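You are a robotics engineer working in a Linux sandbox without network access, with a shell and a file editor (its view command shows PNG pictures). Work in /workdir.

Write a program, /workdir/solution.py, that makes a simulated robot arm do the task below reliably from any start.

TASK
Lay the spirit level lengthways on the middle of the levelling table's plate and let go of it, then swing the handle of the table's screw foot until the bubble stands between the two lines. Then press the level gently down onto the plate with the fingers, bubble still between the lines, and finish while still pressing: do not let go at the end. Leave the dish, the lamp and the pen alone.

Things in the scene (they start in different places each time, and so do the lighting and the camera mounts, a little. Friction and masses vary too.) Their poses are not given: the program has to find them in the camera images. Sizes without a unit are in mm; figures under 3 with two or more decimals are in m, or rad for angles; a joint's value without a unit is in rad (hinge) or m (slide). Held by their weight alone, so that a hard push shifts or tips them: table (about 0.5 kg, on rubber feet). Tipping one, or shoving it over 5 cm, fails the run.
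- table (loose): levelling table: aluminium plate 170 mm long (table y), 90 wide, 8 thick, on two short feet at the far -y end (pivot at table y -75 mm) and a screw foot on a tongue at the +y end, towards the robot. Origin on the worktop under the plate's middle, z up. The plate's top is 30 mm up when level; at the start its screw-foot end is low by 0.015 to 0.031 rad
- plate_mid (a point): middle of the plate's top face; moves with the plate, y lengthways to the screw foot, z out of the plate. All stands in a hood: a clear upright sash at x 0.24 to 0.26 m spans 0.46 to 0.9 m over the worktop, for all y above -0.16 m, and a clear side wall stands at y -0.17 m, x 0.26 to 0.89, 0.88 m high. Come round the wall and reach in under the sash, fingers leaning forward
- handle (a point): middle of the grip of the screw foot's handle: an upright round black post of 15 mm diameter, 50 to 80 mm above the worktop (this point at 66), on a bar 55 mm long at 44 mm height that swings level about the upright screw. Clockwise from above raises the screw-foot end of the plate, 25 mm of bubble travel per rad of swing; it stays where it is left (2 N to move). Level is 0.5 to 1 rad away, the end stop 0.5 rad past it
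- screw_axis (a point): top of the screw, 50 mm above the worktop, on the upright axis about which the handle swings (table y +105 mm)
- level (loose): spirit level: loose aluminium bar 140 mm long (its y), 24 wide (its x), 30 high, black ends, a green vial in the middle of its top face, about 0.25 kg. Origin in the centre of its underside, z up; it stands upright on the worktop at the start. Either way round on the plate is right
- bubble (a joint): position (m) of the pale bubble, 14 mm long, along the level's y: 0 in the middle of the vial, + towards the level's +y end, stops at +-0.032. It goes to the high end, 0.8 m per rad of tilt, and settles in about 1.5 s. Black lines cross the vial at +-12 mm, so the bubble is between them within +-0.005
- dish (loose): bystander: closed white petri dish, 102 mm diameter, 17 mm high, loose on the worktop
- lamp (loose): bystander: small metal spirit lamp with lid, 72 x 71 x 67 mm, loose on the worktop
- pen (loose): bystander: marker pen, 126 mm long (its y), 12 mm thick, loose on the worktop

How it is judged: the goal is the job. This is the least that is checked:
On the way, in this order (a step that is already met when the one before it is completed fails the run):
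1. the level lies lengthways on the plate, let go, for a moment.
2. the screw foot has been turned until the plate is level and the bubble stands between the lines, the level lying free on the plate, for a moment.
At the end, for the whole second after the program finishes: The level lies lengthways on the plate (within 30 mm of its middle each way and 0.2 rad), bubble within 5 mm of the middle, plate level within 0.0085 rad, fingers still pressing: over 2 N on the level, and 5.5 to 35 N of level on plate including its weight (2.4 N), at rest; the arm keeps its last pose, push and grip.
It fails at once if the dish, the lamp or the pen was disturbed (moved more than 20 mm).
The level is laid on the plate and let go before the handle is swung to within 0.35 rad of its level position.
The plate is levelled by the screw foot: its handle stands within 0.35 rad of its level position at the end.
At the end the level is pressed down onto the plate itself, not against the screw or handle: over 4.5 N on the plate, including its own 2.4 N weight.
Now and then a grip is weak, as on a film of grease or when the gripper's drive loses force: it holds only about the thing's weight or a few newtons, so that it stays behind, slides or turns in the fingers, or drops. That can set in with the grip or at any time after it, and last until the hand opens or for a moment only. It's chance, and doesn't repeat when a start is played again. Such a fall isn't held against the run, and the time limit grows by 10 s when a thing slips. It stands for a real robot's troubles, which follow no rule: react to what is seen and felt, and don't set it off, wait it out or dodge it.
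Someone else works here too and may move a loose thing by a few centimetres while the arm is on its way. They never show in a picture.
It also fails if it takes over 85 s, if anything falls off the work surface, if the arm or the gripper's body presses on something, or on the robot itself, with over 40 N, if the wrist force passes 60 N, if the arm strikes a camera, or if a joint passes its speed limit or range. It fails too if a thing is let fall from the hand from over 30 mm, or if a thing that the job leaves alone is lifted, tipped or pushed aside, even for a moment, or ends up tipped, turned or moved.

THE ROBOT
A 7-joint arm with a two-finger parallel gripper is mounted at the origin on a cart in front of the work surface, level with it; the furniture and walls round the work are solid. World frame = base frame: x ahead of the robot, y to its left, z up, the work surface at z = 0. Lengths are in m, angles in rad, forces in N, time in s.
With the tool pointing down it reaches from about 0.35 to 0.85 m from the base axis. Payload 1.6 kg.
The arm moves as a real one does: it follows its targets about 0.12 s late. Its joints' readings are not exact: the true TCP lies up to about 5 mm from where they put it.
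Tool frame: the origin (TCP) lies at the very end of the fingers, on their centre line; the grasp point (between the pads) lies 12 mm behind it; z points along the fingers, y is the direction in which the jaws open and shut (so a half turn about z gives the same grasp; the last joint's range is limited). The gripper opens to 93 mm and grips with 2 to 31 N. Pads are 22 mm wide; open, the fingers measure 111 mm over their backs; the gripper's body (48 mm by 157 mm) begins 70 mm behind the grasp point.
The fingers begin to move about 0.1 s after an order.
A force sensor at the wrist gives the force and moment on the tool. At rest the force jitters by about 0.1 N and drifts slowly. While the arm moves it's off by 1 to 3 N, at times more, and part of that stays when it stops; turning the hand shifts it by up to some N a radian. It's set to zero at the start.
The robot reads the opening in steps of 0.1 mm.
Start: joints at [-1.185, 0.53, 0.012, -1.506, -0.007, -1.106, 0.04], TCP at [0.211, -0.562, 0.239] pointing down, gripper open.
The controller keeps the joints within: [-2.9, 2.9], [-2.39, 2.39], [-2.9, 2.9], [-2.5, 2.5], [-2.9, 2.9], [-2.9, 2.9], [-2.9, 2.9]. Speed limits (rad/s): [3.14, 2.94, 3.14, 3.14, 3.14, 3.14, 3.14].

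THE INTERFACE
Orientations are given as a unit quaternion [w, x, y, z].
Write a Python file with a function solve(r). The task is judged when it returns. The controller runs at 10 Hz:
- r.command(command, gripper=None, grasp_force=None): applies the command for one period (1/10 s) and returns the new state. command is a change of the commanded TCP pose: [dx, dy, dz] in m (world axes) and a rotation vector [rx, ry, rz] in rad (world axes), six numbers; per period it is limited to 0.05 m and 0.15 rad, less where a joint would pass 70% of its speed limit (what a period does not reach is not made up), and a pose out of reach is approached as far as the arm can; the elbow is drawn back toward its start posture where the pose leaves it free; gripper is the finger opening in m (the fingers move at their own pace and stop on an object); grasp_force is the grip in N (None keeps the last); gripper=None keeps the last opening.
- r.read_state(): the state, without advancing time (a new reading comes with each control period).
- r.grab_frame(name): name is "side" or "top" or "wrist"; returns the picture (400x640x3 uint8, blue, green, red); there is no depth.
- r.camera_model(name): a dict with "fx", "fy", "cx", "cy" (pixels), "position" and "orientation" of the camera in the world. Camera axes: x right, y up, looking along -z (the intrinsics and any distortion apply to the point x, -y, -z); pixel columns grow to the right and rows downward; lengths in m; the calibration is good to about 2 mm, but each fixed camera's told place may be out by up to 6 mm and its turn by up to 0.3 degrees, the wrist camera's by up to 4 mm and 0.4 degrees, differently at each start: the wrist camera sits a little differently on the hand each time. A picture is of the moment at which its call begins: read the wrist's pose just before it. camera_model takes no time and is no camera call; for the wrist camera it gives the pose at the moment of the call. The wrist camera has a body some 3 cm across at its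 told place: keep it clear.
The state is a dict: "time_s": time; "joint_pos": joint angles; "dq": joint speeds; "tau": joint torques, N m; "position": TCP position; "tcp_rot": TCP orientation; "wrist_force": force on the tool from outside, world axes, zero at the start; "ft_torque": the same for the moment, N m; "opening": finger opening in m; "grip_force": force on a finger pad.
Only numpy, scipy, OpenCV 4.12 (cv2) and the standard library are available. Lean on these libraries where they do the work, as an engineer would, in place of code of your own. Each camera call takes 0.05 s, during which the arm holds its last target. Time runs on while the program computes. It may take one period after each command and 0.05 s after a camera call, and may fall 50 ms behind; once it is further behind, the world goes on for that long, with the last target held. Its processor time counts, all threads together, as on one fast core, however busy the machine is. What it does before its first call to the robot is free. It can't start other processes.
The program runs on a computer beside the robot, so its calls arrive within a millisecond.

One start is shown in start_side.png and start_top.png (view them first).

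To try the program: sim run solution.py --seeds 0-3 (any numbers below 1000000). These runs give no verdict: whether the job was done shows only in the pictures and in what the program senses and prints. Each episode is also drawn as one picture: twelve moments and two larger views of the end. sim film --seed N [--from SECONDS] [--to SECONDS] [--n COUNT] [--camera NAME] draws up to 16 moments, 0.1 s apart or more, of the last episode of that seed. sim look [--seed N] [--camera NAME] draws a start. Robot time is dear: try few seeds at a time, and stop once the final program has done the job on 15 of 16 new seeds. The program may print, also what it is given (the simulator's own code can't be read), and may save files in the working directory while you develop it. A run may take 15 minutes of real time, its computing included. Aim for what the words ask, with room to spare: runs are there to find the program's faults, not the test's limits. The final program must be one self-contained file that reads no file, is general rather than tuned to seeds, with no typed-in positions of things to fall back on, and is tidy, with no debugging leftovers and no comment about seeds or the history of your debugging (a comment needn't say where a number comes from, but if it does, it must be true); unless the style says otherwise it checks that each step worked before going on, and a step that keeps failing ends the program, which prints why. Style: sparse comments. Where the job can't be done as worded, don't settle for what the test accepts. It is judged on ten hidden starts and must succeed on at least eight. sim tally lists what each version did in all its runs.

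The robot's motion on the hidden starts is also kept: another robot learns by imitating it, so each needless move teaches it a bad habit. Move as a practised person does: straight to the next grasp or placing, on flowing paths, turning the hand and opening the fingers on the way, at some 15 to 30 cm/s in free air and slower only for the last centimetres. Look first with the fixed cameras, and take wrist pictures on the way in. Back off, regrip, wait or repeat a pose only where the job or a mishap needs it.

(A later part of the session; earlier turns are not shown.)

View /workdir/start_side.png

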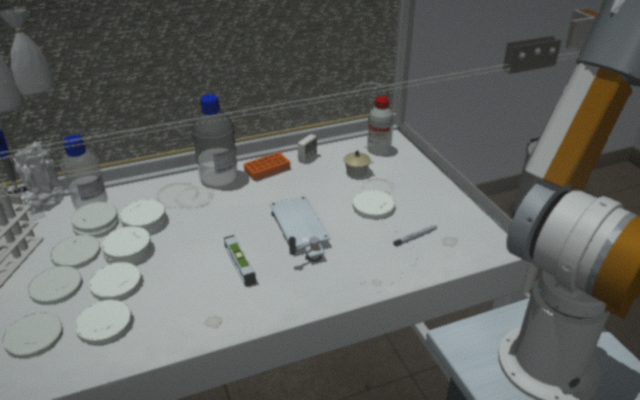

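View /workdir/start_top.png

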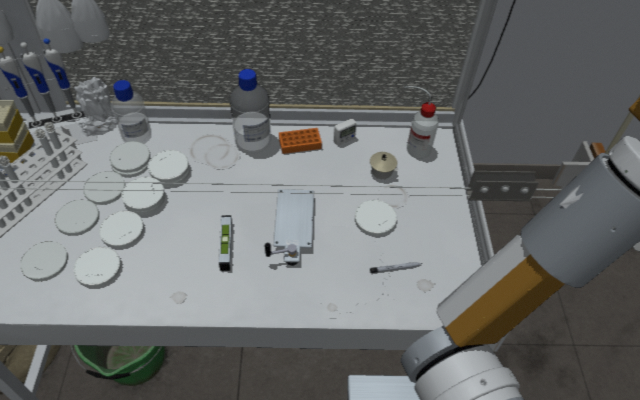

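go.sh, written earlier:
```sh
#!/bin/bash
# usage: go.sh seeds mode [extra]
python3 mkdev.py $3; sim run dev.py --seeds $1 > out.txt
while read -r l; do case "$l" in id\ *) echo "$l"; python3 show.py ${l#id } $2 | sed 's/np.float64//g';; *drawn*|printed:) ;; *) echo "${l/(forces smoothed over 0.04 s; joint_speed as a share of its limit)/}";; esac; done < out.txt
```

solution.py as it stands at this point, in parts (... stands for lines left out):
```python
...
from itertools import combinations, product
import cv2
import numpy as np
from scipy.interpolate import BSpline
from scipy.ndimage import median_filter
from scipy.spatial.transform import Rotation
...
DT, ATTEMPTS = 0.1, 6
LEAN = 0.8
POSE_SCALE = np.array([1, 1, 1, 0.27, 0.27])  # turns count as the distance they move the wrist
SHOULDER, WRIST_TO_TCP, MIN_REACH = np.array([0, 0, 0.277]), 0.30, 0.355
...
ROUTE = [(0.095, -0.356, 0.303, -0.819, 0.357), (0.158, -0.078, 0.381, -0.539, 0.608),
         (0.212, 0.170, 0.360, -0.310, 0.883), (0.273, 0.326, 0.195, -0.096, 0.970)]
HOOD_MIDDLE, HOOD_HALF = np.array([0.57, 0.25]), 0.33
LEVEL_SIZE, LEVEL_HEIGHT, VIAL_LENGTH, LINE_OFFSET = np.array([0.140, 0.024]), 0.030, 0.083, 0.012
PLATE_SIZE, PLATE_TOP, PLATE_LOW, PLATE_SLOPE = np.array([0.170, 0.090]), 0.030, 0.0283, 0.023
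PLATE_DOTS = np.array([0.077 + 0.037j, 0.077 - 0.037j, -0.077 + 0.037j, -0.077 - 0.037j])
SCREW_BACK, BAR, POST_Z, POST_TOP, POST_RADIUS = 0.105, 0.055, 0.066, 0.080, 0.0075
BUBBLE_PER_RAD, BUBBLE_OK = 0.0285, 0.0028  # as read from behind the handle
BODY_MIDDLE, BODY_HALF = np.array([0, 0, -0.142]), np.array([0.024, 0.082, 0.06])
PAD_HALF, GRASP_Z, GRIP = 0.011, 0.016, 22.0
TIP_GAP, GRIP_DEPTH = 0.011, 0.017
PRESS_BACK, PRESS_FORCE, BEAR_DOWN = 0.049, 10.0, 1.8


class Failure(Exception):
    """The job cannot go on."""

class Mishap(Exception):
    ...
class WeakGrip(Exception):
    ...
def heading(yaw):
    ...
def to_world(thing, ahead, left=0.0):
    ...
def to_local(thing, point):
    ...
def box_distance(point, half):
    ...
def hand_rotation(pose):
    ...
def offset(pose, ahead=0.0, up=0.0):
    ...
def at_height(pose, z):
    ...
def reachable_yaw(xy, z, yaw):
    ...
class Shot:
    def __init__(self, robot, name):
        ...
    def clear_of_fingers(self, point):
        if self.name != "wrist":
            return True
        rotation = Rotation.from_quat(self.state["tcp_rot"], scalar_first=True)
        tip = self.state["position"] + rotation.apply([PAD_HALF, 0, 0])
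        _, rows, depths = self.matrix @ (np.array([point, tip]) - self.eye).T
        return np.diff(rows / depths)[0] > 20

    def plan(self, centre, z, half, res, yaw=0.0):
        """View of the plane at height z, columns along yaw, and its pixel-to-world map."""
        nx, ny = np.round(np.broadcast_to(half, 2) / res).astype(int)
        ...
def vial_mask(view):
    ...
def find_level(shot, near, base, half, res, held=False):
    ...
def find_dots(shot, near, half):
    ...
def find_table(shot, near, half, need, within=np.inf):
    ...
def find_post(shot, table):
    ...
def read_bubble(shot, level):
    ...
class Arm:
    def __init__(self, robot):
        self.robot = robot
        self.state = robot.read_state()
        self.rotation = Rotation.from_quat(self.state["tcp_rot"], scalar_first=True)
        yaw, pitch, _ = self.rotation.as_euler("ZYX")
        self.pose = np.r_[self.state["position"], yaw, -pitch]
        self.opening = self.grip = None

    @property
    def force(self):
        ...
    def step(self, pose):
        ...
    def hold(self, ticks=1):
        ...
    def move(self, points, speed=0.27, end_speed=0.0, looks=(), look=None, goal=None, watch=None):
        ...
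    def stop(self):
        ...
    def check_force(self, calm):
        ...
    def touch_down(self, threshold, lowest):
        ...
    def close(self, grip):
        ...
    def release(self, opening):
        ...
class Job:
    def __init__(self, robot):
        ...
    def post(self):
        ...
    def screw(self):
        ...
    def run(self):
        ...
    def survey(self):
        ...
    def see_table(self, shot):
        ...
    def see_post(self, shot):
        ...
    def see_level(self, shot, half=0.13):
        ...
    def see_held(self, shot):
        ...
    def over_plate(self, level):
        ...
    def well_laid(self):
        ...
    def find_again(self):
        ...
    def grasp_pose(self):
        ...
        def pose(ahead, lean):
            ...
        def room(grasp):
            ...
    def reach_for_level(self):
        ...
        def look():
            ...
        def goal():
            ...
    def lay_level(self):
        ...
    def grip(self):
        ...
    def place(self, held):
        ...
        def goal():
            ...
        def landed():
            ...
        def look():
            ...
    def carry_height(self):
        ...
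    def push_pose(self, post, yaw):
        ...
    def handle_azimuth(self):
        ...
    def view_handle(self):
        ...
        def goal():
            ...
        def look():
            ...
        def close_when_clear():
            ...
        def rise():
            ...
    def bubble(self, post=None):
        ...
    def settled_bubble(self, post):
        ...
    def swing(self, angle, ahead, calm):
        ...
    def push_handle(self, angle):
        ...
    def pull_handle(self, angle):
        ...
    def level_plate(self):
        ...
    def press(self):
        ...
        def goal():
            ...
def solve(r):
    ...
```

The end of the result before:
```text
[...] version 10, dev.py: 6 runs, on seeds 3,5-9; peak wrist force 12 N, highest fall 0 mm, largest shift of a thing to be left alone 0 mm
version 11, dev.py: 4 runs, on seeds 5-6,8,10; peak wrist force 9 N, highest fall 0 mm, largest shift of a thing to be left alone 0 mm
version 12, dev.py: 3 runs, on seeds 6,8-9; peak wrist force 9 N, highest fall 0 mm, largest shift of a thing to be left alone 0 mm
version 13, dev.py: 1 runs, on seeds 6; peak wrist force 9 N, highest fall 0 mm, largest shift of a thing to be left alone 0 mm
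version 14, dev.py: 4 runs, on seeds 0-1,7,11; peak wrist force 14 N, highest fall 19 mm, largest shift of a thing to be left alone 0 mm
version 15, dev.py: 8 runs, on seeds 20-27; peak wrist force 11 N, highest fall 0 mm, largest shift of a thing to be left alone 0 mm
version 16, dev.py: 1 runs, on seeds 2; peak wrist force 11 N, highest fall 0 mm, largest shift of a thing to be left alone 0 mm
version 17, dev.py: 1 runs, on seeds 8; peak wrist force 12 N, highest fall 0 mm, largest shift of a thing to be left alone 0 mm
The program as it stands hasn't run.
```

```bash
cd /workdir && sed -n 335,388p solution.py; sim run solution.py --seeds 100-107
```

```text
            try:
                if attempt:
                    self.find_again()
                if not self.well_laid():
                    self.reach_for_level()
                    self.lay_level()
                self.view_handle()
                self.level_plate()
                return self.press()
            except Mishap as mishap:
                print(f"attempt {attempt + 1}: {mishap}")
        raise Failure(f"{ATTEMPTS} attempts failed")

    def survey(self):
        for name in ("top", "side"):
            shot = Shot(self.robot, name)
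            if self.level is None:
                self.level = find_level(shot, HOOD_MIDDLE, 0.0, HOOD_HALF, 0.0015)
            if self.table is None:
                self.table = find_table(shot, HOOD_MIDDLE, HOOD_HALF, 4)
                self.see_post(shot)
            if self.level is not None and self.table is not None:
                return
        if self.level is None:
            raise Failure("the fixed cameras do not show the level")

    def see_table(self, shot):
        table = None if self.table is None else find_table(shot, self.table, 0.17, 3, within=0.07)
        if table is None:
            table = find_table(shot, HOOD_MIDDLE, HOOD_HALF, 4)
        if table is None and self.table is not None:
            # Two screws give only a rough pose, enough to notice that the table was moved.
            rough = find_table(shot, self.table, 0.17, 2, within=0.06)
            if rough is not None and abs(rough[2] - self.table[2]) < 0.18:
                table = rough if np.linalg.norm(rough[:2] - self.table[:2]) > 0.008 else None
        if table is not None:
            self.table = table

    def see_post(self, shot):
        post = None if self.table is None else find_post(shot, self.table)
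        if post is not None:
            self.handle = to_local(self.table, post)
        return post is not None

    def see_level(self, shot, half=0.13):
        for base in (PLATE_LOW, 0.0) if self.base else (0.0, PLATE_LOW):
            level = find_level(shot, self.level, base, half, max(0.0006, half / 220))
            if level is not None and self.over_plate(level) == (base > 0):
                self.level, self.base = level, base
                return True
        return False

    def see_held(self, shot):
        """Where the level's middle is seen from the fingertips: (ahead, left)."""
seed 100: ran (20.9 s)
  peaks (forces smoothed over 0.04 s; joint_speed as a share of its limit): {'wrist_N': 9.91, 'joint_speed': 0.26}
  printed:
    the grip gave way at lift-off: gripping again
    pressing with 9.0 N, bubble +2.3 mm from the middle
seed 101: ran (25.15 s)
  peaks (forces smoothed over 0.04 s; joint_speed as a share of its limit): {'wrist_N': 4.93, 'joint_speed': 0.26}
  printed:
    attempt 1: the handle cannot be seen
    attempt 2: the handle cannot be seen
    attempt 3: the handle cannot be seen
    attempt 4: the handle cannot be seen
    attempt 5: the handle cannot be seen
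    attempt 6: the handle cannot be seen
    stopped: 6 attempts failed
seed 102: ran (19.05 s)
  peaks (forces smoothed over 0.04 s; joint_speed as a share of its limit): {'wrist_N': 8.46, 'joint_speed': 0.33}; upsets: ['level was moved 26 mm at 4.6 s']
  printed:
    pressing with 8.2 N, bubble +1.3 mm from the middle
seed 103: ran (19.8 s)
  peaks (forces smoothed over 0.04 s; joint_speed as a share of its limit): {'wrist_N': 8.31, 'joint_speed': 0.38}; upsets: ['level was moved 18 mm at 4.4 s']
  printed:
    pressing with 8.1 N, bubble +1.2 mm from the middle
seed 104: ran (19.3 s)
  peaks (forces smoothed over 0.04 s; joint_speed as a share of its limit): {'wrist_N': 9.05, 'joint_speed': 0.26}
  printed:
    pressing with 8.5 N, bubble -0.6 mm from the middle
seed 105: ran (24.95 s)
  peaks (forces smoothed over 0.04 s; joint_speed as a share of its limit): {'wrist_N': 5.38, 'joint_speed': 0.26}; upsets: ['level was moved 29 mm at 4.8 s']
  printed:
    attempt 1: the handle cannot be seen
    attempt 2: the handle cannot be seen
    attempt 3: the handle cannot be seen
    attempt 4: the handle cannot be seen
    attempt 5: the handle cannot be seen
    attempt 6: the handle cannot be seen
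    stopped: 6 attempts failed
seed 106: ran (19.35 s)
  peaks (forces smoothed over 0.04 s; joint_speed as a share of its limit): {'wrist_N': 8.22, 'joint_speed': 0.36}
  printed:
    pressing with 8.0 N, bubble +0.4 mm from the middle
seed 107: ran (19.1 s)
  peaks (forces smoothed over 0.04 s; joint_speed as a share of its limit): {'wrist_N': 9.04, 'joint_speed': 0.44}
  printed:
    pressing with 8.5 N, bubble -0.8 mm from the middle
seed 100 drawn, picture: /workdir/pics/film_60_100.png
seed 101 drawn, picture: /workdir/pics/film_60_101.png
seed 102 drawn, picture: /workdir/pics/film_60_102.png
seed 103 drawn, picture: /workdir/pics/film_60_103.png
seed 104 drawn, picture: /workdir/pics/film_60_104.png
seed 105 drawn, picture: /workdir/pics/film_60_105.png
seed 106 drawn, picture: /workdir/pics/film_60_106.png
seed 107 drawn, picture: /workdir/pics/film_60_107.png
8 run
```

View /workdir/pics/film_60_101.png

View /workdir/pics/film_60_105.png

```bash
cd /workdir && cat go.sh mkdev.py show.py; ls; ls logs 2>/dev/null | head -50
```

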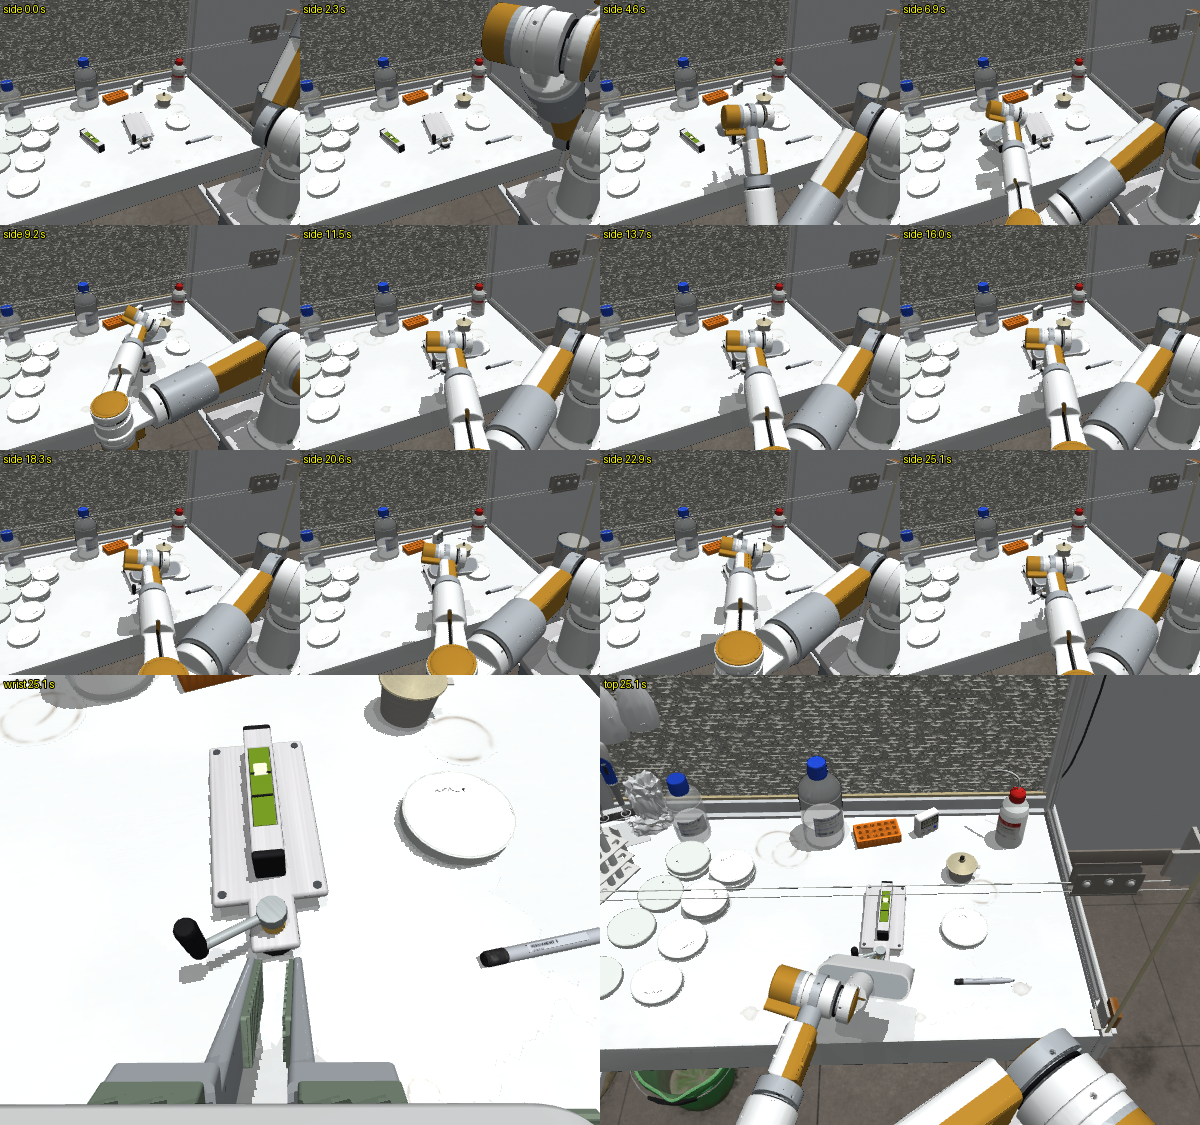

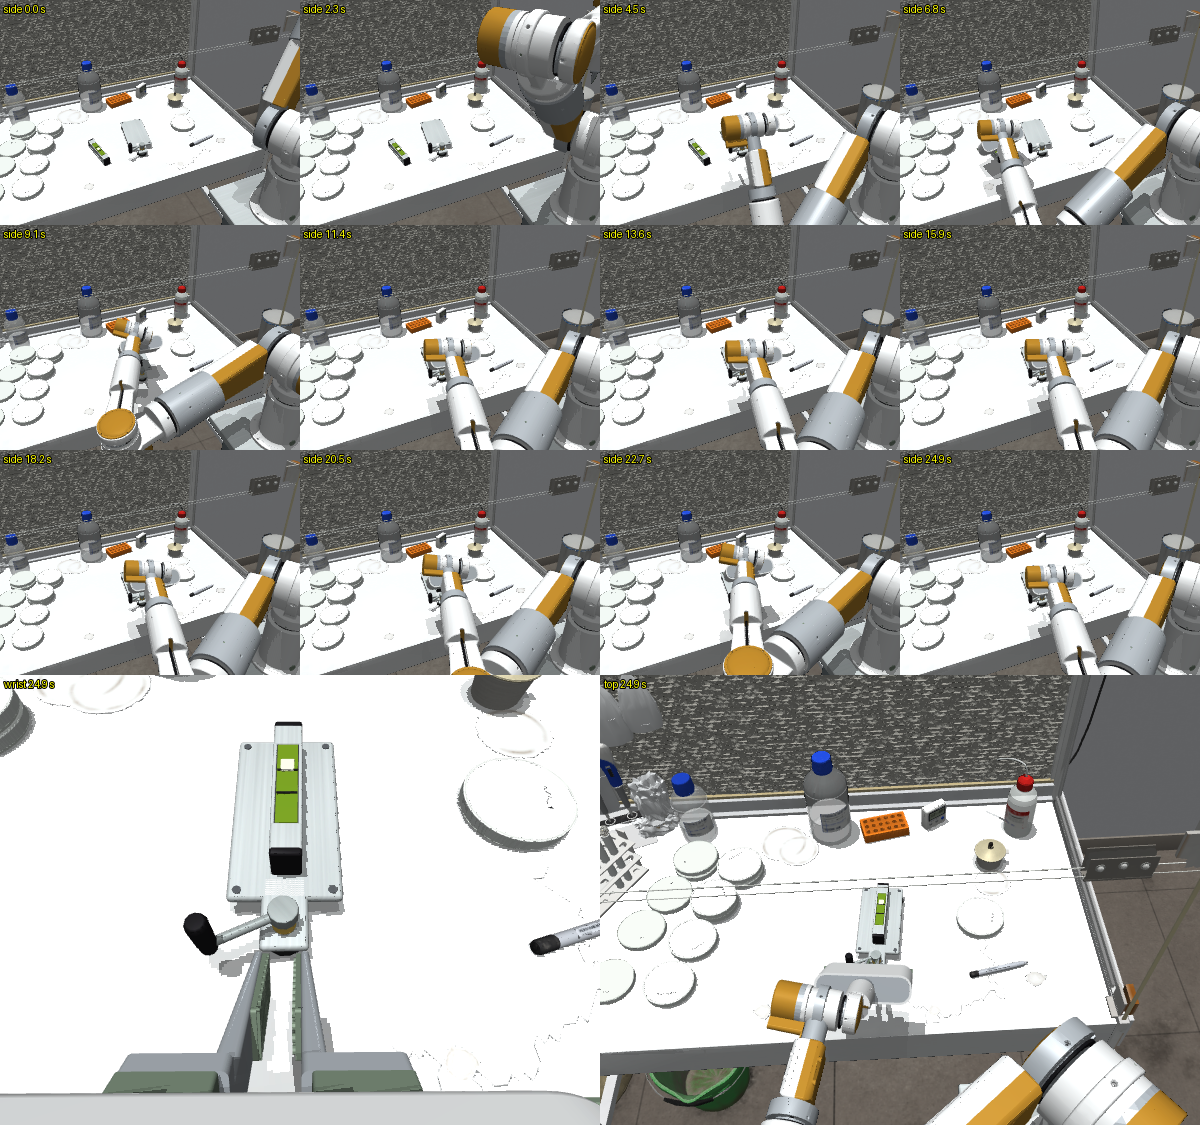

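```text
#!/bin/bash
# usage: go.sh seeds mode [extra]
python3 mkdev.py $3; sim run dev.py --seeds $1 > out.txt
while read -r l; do case "$l" in id\ *) echo "$l"; python3 show.py ${l#id } $2 | sed 's/np.float64//g';; *drawn*|printed:) ;; *) echo "${l/(forces smoothed over 0.04 s; joint_speed as a share of its limit)/}";; esac; done < out.txt
import sys
s=open('solution.py').read()
s+='''
import pickle, time as _t
_solve=solve
class Proxy:
    def __init__(s,r): s.r=r; s.L=[]; s.F=[]; s.E=[]; s.id=int(abs(r.camera_model('top')['position'][0])*1e8)
    def read_state(s): return s.r.read_state()
    def camera_model(s,n): return s.r.camera_model(n)
    def grab_frame(s,n):
        st,c=s.r.read_state(),s.r.camera_model(n); im=s.r.grab_frame(n); s.F.append((st,c,im,n)); return im
    def command(s,c,g=None,f=None):
        st=s.r.command(c,g,f); s.L.append(dict(st,cmd=np.array(c),g=g)); return st
def _wrap(cls,name):
    f=getattr(cls,name)
    def g(self,*a,**k):
        t=P.r.read_state()['time_s']; o=f(self,*a,**k)
        x=[self.level,self.table,self.handle] if cls is Job else []
        P.E.append('%.1f-%.1f %s -> %s %s'%(t,P.r.read_state()['time_s'],name,np.round(o*1.,4) if o is not None else '',' '.join(str(np.round(v,4)) for v in x if v is not None))); return o
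    setattr(cls,name,g)
for n in('survey','grip','see_held','place','view_handle','bubble','push_handle','pull_handle','press','find_again'): _wrap(Job,n)
for n in('touch_down','close'): _wrap(Arm,n)
def solve(r):
    global P
    P=Proxy(r); print('id',P.id)
    try: _solve(P)
    finally: pickle.dump((P.L,P.F,P.E),open('/workdir/d/run_%d.pk'%P.id,'wb'))
'''
s+=''.join(open(f).read() for f in sys.argv[1:])
open('dev.py','w').write(s)
import sys,pickle,cv2
from varm import *
np.set_printoptions(precision=4,suppress=True,linewidth=190)
L,F,E=pickle.load(open('d/run_%s.pk'%sys.argv[1],'rb'))
if 'e' in sys.argv[2]: print('\n'.join(E))
Q=np.array([s['joint_pos'] for s in L]);c=clear(Q);T=np.array([s['time_s'] for s in L])
print('clear',{k:(round(v[12:].min(),3),round(T[12+v[12:].argmin()],1)) for k,v in c.items() if v[12:].min()<.06},'q4',Q[:,3].min().round(2),'q2',Q[:,1].min().round(2))
if 'l' in sys.argv[2]:
  p=L[0]['position']-0;P=np.cumsum([s['cmd'][:3] for s in L],0)+F[0][0]['position']
  for s,p in zip(L,P):
    if float(sys.argv[3])<=s['time_s']<=float(sys.argv[4]): print('%.2f'%s['time_s'],p,s['position'],s['wrist_force'].round(1),'%.4f %.1f'%(s['opening'],s['grip_force']),s['joint_pos'][1].round(3))
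if 'p' in sys.argv[2]:
  I=[cv2.putText(cv2.resize(f[2],(480,300)),'%.1f'%f[0]['time_s'],(5,20),0,.6,(0,0,255),2) for f in F if len(sys.argv)<4 or float(sys.argv[3])<=f[0]['time_s']<=float(sys.argv[4])][:24]
  I+=[I[0]*0]*(-len(I)%4); cv2.imwrite('pics/t.png',np.vstack([np.hstack(I[i:i+4]) for i in range(0,len(I),4)]))
arm.py
d
dev.py
frc.py
go.sh
inj.py
kin.py
mc.py
mkdev.py
o1.txt
o2.txt
o3.txt
opt.py
opt2.py
out.txt
p1.txt
p2.txt
p3.txt
pics
probe.py
probe2.py
probe3.py
probe4.py
rect.py
show.py
solution.py
start_side.png
start_top.png
t.py
t2.py
t3.py
t4.py
t5.py
t6.py
tail.py
varm.py
```

```bash
cd /workdir && ./go.sh 101 e; cat t6.py; ls d | wc -l
```

```text
seed 101: ran (25.15 s)
peaks : {'wrist_N': 4.93, 'joint_speed': 0.26}
id 29316690
0.0-0.1 survey ->  [0.5232 0.455  0.3488]
6.5-6.9 close -> 0.0239 
7.0-7.0 see_held -> [-0.0044  0.0001] [0.5244 0.4542 0.3371] [ 0.5377  0.2552 -0.0929]
6.5-7.0 grip -> [-0.0044  0.0001] [0.5244 0.4542 0.3371] [ 0.5377  0.2552 -0.0929]
7.5-7.5 see_held -> [-0.0043  0.0001] [0.5244 0.4542 0.3371] [ 0.5377  0.2552 -0.0929]
7.8-7.8 see_held -> [-0.0043  0.0001] [0.5244 0.4542 0.3371] [ 0.5377  0.2552 -0.0929]
8.3-8.3 see_held -> [-0.0045  0.0003] [0.5244 0.4542 0.3371] [ 0.5377  0.2552 -0.0929]
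9.0-9.4 touch_down -> -2.4633 
7.0-9.6 place ->  [ 0.5377  0.2552 -0.0929] [ 0.5377  0.2552 -0.0929]
11.3-12.6 find_again ->  [ 0.5403  0.2548 -0.0923] [ 0.5387  0.2572 -0.0858]
13.8-15.1 find_again ->  [ 0.5403  0.2547 -0.0923] [ 0.5388  0.2572 -0.0858]
16.4-17.6 find_again ->  [ 0.5402  0.2547 -0.092 ] [ 0.5387  0.2572 -0.0858]
18.9-20.1 find_again ->  [ 0.5402  0.2548 -0.0923] [ 0.5386  0.2572 -0.0858]
21.4-22.6 find_again ->  [ 0.5402  0.2547 -0.0923] [ 0.5388  0.2572 -0.0858]
clear {'wrist': ((0.057), (1.6)), 's_hand': ((0.056), (3.1)), 'body': ((0.046), (1.4)), 's_body': ((0.046), (3.5)), 'cam': ((0.044), (4.0)), 's_fing': ((0.047), (3.1))} q4 -2.44 q2 -1.99
attempt 1: the handle cannot be seen
attempt 2: the handle cannot be seen
attempt 3: the handle cannot be seen
attempt 4: the handle cannot be seen
attempt 5: the handle cannot be seen
attempt 6: the handle cannot be seen
stopped: 6 attempts failed
1 run
from arm import *
from rect import *
o=pickle.load(open('d/start_27355851.pk','rb'));q=pickle.load(open('d/kin3.pk','rb'))[-1]['joint_pos']
t,R_,J,P,Rs=fk(q); pts=np.vstack([P,t]); ims=[]
for n in('side','top'):
    c=o[n][0]; im=cv2.resize(cv2.imread('pics/k_%s.png'%n),None,fx=1.5,fy=1.5,interpolation=cv2.INTER_CUBIC)
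    uv=(proj(c,pts)*1.5).astype(int)
    cv2.polylines(im,[uv],False,(0,0,255),1)
    for p in list(np.linspace(P[4],P[5],5))+[P[6]]:
        d=-((p-c['position'])@R(c['orientation']))[2]
        cv2.circle(im,tuple((proj(c,p)*1.5).astype(int)),int(1.5*c['fx']*.052/d),(0,255,0),1)
    ims.append(im)
cv2.imwrite('pics/t.png',np.hstack(ims))
37
```

```bash
cd /workdir && cat > post_dbg.py <<'E'
import pickle,sys,cv2,numpy as np, solution as S
np.set_printoptions(precision=4,suppress=True,linewidth=190)
class Fake:
    def __init__(s,f): s.f=f
    def read_state(s): return s.f[0]
    def camera_model(s,n): return s.f[1]
    def grab_frame(s,n): return s.f[2]
L,F,E=pickle.load(open('d/run_%s.pk'%sys.argv[1],'rb'))
table=np.array([0.5387,0.2572,-0.0858]); ims=[]
for f in F[:14]:
    sh=S.Shot(Fake(f),f[3])
    res,screw=.0005,S.to_world(table,-S.SCREW_BACK)
    view,world=sh.plan(screw,S.POST_Z,.1,res); value=view.max(2)
    if not value.any(): continue
    black,usual=np.percentile(value[value>0],(0.2,60))
    dark=(value<black+.2*(usual-black)).astype(np.uint8)
    dark=cv2.morphologyEx(dark,cv2.MORPH_OPEN,cv2.getStructuringElement(cv2.MORPH_ELLIPSE,(15,15)))
    _,_,st,ce=cv2.connectedComponentsWithStats(dark)
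    print(f[3],'%.1f'%f[0]['time_s'],black,usual,S.find_post(sh,table))
    for a,p in zip(st[1:,4]*res**2,world(ce[1:])):
        sl=np.linalg.norm(p-sh.eye[:2])/(sh.eye[2]-S.POST_Z); ex=np.pi*.0075**2+.015*.03*sl
        print('   ',p,'r %.4f'%np.linalg.norm(p-screw),S.to_local(table,p),'a %.2f'%(a/ex),sh.clear_of_fingers(np.r_[p,S.POST_Z]))
    v=view.copy(); v[dark>0,2]=255; cv2.circle(v,(200,200),110,(0,255,0)); ims.append(v)
ims+=[ims[0]*0]*(-len(ims)%5); cv2.imwrite('pics/t.png',cv2.resize(np.vstack([np.hstack(ims[i:i+5]) for i in range(0,len(ims),5)]),None,fx=.7,fy=.7))
E
python3 post_dbg.py 29316690
```

View /workdir/pics/t.png

```text
top 0.0 11.0 189.0 [0.4108 0.3188]
    [0.4108 0.3188] r 0.0575 [-0.1328  0.0504] a 0.59 True
side 0.1 7.0 214.0 [0.4114 0.3185]
    [0.3584 0.2968] r 0.0816 [-0.183  0.024] a 0.37 True
    [0.4114 0.3185] r 0.0570 [-0.132   0.0502] a 0.73 True
wrist 4.7 14.0 129.0 None
    [0.3454 0.309 ] r 0.0985 [-0.197  0.035] a 0.80 False
    [0.4211 0.3167] r 0.0521 [-0.1223  0.0492] a 0.33 False
wrist 5.0 4.0 131.0 None
    [0.3705 0.2425] r 0.0678 [-0.1663 -0.0291] a 25.99 False
    [0.4138 0.3178] r 0.0555 [-0.1296  0.0497] a 0.78 False
wrist 5.4 23.793999999999997 121.0 None
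    [0.4123 0.2487] r 0.0280 [-0.1252 -0.0193] a 53.19 False
wrist 5.8 21.108000000000004 116.0 None
    [0.4256 0.2585] r 0.0115 [-0.1128 -0.0084] a 56.67 False
wrist 6.9 8.458 124.0 None
    [0.4326 0.2647] r 0.0021 [-0.1064 -0.0016] a 46.42 False
wrist 7.5 15.102 118.0 None
    [0.4279 0.2616] r 0.0077 [-0.1107 -0.0051] a 60.18 False
wrist 7.8 20.0 118.0 None
    [0.4184 0.2602] r 0.0168 [-0.1201 -0.0073] a 69.03 False
wrist 8.2 23.0 117.0 None
    [0.4087 0.266 ] r 0.0253 [-0.1302 -0.0024] a 74.36 False
    [0.4957 0.3274] r 0.0869 [-0.0489  0.0663] a 0.41 False
wrist 11.3 2.0 128.0 None
    [0.4594 0.2626] r 0.0256 [-0.0795 -0.0014] a 0.85 True
    [0.4148 0.3194] r 0.0566 [-0.1288  0.0514] a 0.77 False
wrist 12.6 7.0 127.0 None
    [0.3702 0.2765] r 0.0647 [-0.1695  0.0048] a 53.98 False
    [0.4669 0.2656] r 0.0328 [-0.0723  0.0022] a 0.39 False
wrist 13.8 2.0 128.0 None
    [0.4594 0.2627] r 0.0256 [-0.0794 -0.0013] a 0.85 True
    [0.4148 0.3194] r 0.0566 [-0.1288  0.0513] a 0.77 False
wrist 15.1 7.0 127.0 None
    [0.3701 0.2761] r 0.0648 [-0.1696  0.0044] a 53.87 False
    [0.4668 0.2656] r 0.0328 [-0.0723  0.0022] a 0.38 False
```

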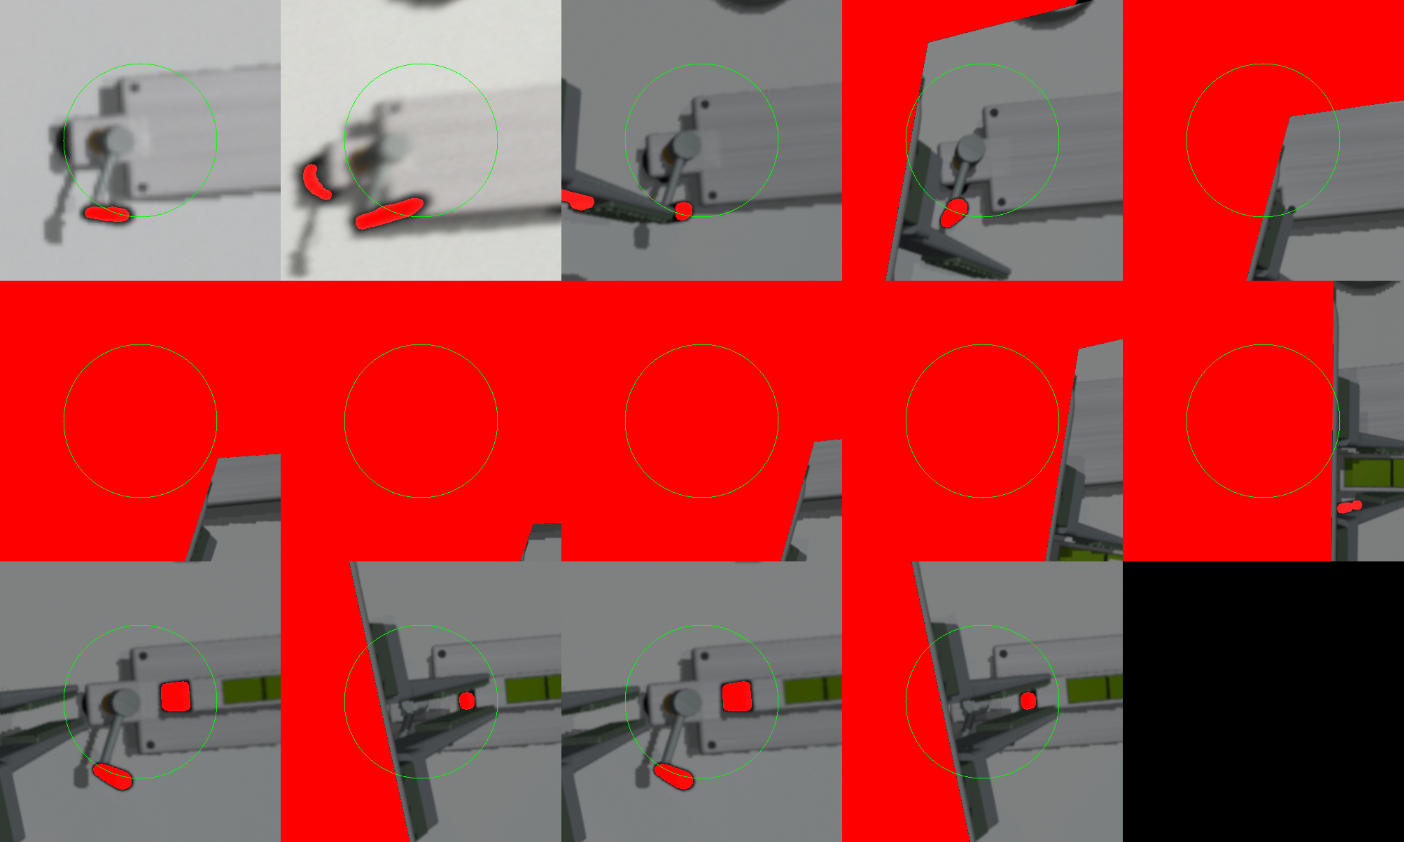

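```bash
cd /workdir && cp solution.py v18.py && python3 - <<'E'
s=open('solution.py').read()
old=s[s.index("        rotation = Rotation.from_quat(self.state[\"tcp_rot\"], scalar_first=True)\n        tip"):s.index("    def plan(")]
new='''        rotation = Rotation.from_quat(self.state["tcp_rot"], scalar_first=True)
        finger = FINGER_OUTLINE + (0, self.state["opening"] / 2, 0)
        corners = self.state["position"] + rotation.apply(np.r_[finger, finger * (1, -1, 1)])
        rays = (np.r_[[point], corners] - self.eye) @ self.matrix.T
        pixels = np.float32(rays[:, :2] / rays[:, 2:])
        return cv2.pointPolygonTest(cv2.convexHull(pixels[1:]), pixels[0].tolist(), True) < -20

'''
s=s.replace(old,new)
s=s.replace("TIP_GAP, GRIP_DEPTH =","FINGER_OUTLINE = np.array([(PAD_HALF, 0.005, 0), (PAD_HALF, 0.04, -0.045), (0, 0.08, -0.06)])\nTIP_GAP, GRIP_DEPTH =")
open('solution.py','w').write(s)
E
cat > hull_dbg.py <<'E'
import pickle,sys,cv2,glob,numpy as np, solution as S
from scipy.spatial.transform import Rotation
np.set_printoptions(precision=4,suppress=True,linewidth=190)
class Fake:
    def __init__(s,f): s.f=f
    def read_state(s): return s.f[0]
    def camera_model(s,n): return s.f[1]
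    def grab_frame(s,n): return s.f[2]
L,F,E=pickle.load(open('d/run_29316690.pk','rb'));ims=[]
for f in [F[2],F[3],F[6],F[10]]:
    sh=S.Shot(Fake(f),f[3]);r=Rotation.from_quat(sh.state['tcp_rot'],scalar_first=True)
    print(r.inv().apply(sh.eye-sh.state['position']))
    fi=S.FINGER_OUTLINE+(0,sh.state['opening']/2,0);c=sh.state['position']+r.apply(np.r_[fi,fi*(1,-1,1)])
    rays=(c-sh.eye)@sh.matrix.T;px=np.float32(rays[:,:2]/rays[:,2:]);print(rays[:,2])
    im=f[2].copy();cv2.polylines(im,[cv2.convexHull(px).astype(int)],True,(0,0,255));ims.append(im)
cv2.imwrite('pics/t.png',np.vstack([np.hstack(ims[:2]),np.hstack(ims[2:])]))
for p in sorted(glob.glob('d/run_*.pk')):
    L,F,E=pickle.load(open(p,'rb'));o=[]
    for f in F[:2]:
        if f[3]=='wrist': continue
        sh=S.Shot(Fake(f),f[3])
        t4=S.find_table(sh,S.HOOD_MIDDLE,S.HOOD_HALF,4);t3=S.find_table(sh,S.HOOD_MIDDLE,S.HOOD_HALF,3)
        o+=[f[3],t4,t3,None if t3 is None else S.find_post(sh,t3)]
    print(p,*o,[e for e in E if 'place' in e][:1])
E
python3 hull_dbg.py
```

View /workdir/pics/t.png

```text
[ 0.0822  0.011  -0.1515]
[0.166  0.1231 0.1121 0.1659 0.123  0.112 ]
[ 0.0822  0.011  -0.1515]
[0.166  0.1231 0.1121 0.1659 0.123  0.112 ]
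[ 0.0822  0.011  -0.1515]
[0.166  0.1231 0.1121 0.1659 0.123  0.112 ]
[ 0.0822  0.011  -0.1515]
[0.166  0.1231 0.1121 0.166  0.123  0.112 ]
d/run_26714522.pk top [ 0.4832  0.259  -0.1022] [ 0.4832  0.259  -0.1022] [0.3578 0.3215] ['6.7-9.6 place ->  [ 0.4855  0.261  -0.1157] [ 0.4855  0.261  -0.1157] [-0.1311  0.0493]']
d/run_27119927.pk top [ 0.4897  0.246  -0.0632] [ 0.4897  0.246  -0.0632] [0.3597 0.3029] ['6.8-9.4 place ->  [ 0.4928  0.2481 -0.0782] [ 0.4928  0.2481 -0.0782] [-0.1334  0.0485]']
d/run_27159221.pk top [ 0.525  0.264 -0.24 ] [ 0.525  0.264 -0.24 ] [0.4052 0.3412] ['6.8-9.8 place ->  [ 0.5403  0.2652 -0.2616] [ 0.5403  0.2652 -0.2616] [-0.1347  0.0465]']
d/run_27226005.pk top [ 0.4685  0.2485 -0.0832] [ 0.4685  0.2485 -0.0832] [0.3489 0.311 ] ['6.8-9.4 place ->  [ 0.4705  0.2498 -0.0929] [ 0.4705  0.2498 -0.0929] [-0.1244  0.0524]']
d/run_27246231.pk top [ 0.5135  0.2868 -0.192 ] [ 0.5135  0.2868 -0.192 ] [0.3953 0.3607] ['6.8-8.9 place ->  [ 0.5142  0.2836 -0.2115] [ 0.5142  0.2836 -0.2115] [-0.1301  0.0501]']
d/run_27355851.pk top [ 0.5152  0.2513 -0.2672] [ 0.5152  0.2513 -0.2672] [0.3908 0.3297] ['10.9-13.6 place ->  [ 0.5117  0.2513 -0.2793] [ 0.5117  0.2513 -0.2793] [-0.1408  0.0428]']
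d/run_27378228.pk top [0.495  0.2938 0.0364] [0.495  0.2938 0.0364] [0.3651 0.3391] ['11.1-13.4 place ->  [0.5034 0.2887 0.0194] [0.5034 0.2887 0.0194] [-0.1281  0.05  ]']
d/run_27459052.pk top [ 0.532   0.275  -0.2375] [ 0.532   0.275  -0.2375] [0.4091 0.352 ] ['6.9-9.6 place ->  [ 0.528   0.267  -0.2554] [ 0.528   0.267  -0.2554] [-0.1375  0.0459]']
d/run_27506207.pk top [ 0.4792  0.2692 -0.108 ] [ 0.4792  0.2692 -0.108 ] [0.35   0.3298] ['6.9-9.4 place ->  [ 0.4936  0.2617 -0.1219] [ 0.4936  0.2617 -0.1219] [-0.1351  0.0463]']
d/run_28456129.pk top [ 0.5355  0.2502 -0.2251] [ 0.5355  0.2502 -0.2251] [0.4152 0.3262] ['6.7-9.7 place ->  [ 0.5402  0.2527 -0.2352] [ 0.5402  0.2527 -0.2352] [-0.1342  0.0471]']
d/run_28519831.pk top [ 0.5187  0.2562 -0.1573] [ 0.5187  0.2562 -0.1573] [0.3839 0.3206] ['10.8-13.2 place ->  [ 0.5217  0.2501 -0.1838] [ 0.5217  0.2501 -0.1838] [-0.1432  0.0425]']
d/run_28751036.pk top [ 0.4885  0.2552 -0.2409] [ 0.4885  0.2552 -0.2409] [0.3658 0.3325] ['7.8-10.3 place ->  [ 0.4817  0.2542 -0.2579] [ 0.4817  0.2542 -0.2579] [-0.1376  0.0458]']
d/run_28939303.pk top [ 0.505   0.2575 -0.1418] [ 0.505   0.2575 -0.1418] [0.3673 0.3186] ['6.8-9.4 place ->  [ 0.506   0.2535 -0.1634] [ 0.506   0.2535 -0.1634] [-0.145   0.0411]']
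d/run_29028040.pk top [ 0.5167  0.2652 -0.2359] [ 0.5167  0.2652 -0.2359] [0.3932 0.342 ] ['6.8-9.3 place ->  [ 0.5162  0.269  -0.2456] [ 0.5162  0.269  -0.2456] [-0.138   0.0457]']
d/run_29175572.pk top [ 0.465   0.241  -0.1493] [ 0.465   0.241  -0.1493] [0.353  0.3105] ['6.7-9.3 place ->  [ 0.4762  0.241  -0.1617] [ 0.4762  0.241  -0.1617] [-0.1211  0.0521]']
d/run_29316690.pk top None [ 0.5353  0.258  -0.0791] [0.4108 0.3188] side None [ 0.5413  0.2537 -0.0876] [0.4115 0.3185] ['7.0-9.6 place ->  [ 0.5377  0.2552 -0.0929] [ 0.5377  0.2552 -0.0929]']
d/run_29466074.pk top [ 0.4922  0.253  -0.0453] [ 0.4922  0.253  -0.0453] [0.353  0.3027] ['6.8-9.8 place ->  [ 0.499   0.2547 -0.0585] [ 0.499   0.2547 -0.0585] [-0.1414  0.0433]']
d/run_29625509.pk top [ 0.4615  0.2645 -0.2608] [ 0.4615  0.2645 -0.2608] [0.3538 0.3457] ['11.7-13.8 place ->  [ 0.472   0.266  -0.2785] [ 0.472   0.266  -0.2785] [-0.125   0.0507]']
d/run_29717309.pk top [ 0.5207  0.2777 -0.1846] [ 0.5207  0.2777 -0.1846] [0.409  0.3509] ['6.8-10.2 place ->  [ 0.531   0.2768 -0.1982] [ 0.531   0.2768 -0.1982] [-0.1232  0.0514]']
d/run_29830143.pk top [ 0.486   0.2863 -0.0155] [ 0.486   0.2863 -0.0155] [0.3445 0.3312] ['6.8-9.2 place ->  [ 0.4879  0.2901 -0.0385] [ 0.4879  0.2901 -0.0385] [-0.1422  0.0428]']
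d/run_29957172.pk top [ 0.5375  0.255  -0.0258] [ 0.5375  0.255  -0.0258] [0.3986 0.3033] ['6.9-9.4 place ->  [ 0.5343  0.2498 -0.0455] [ 0.5343  0.2498 -0.0455] [-0.1401  0.0447]']
```

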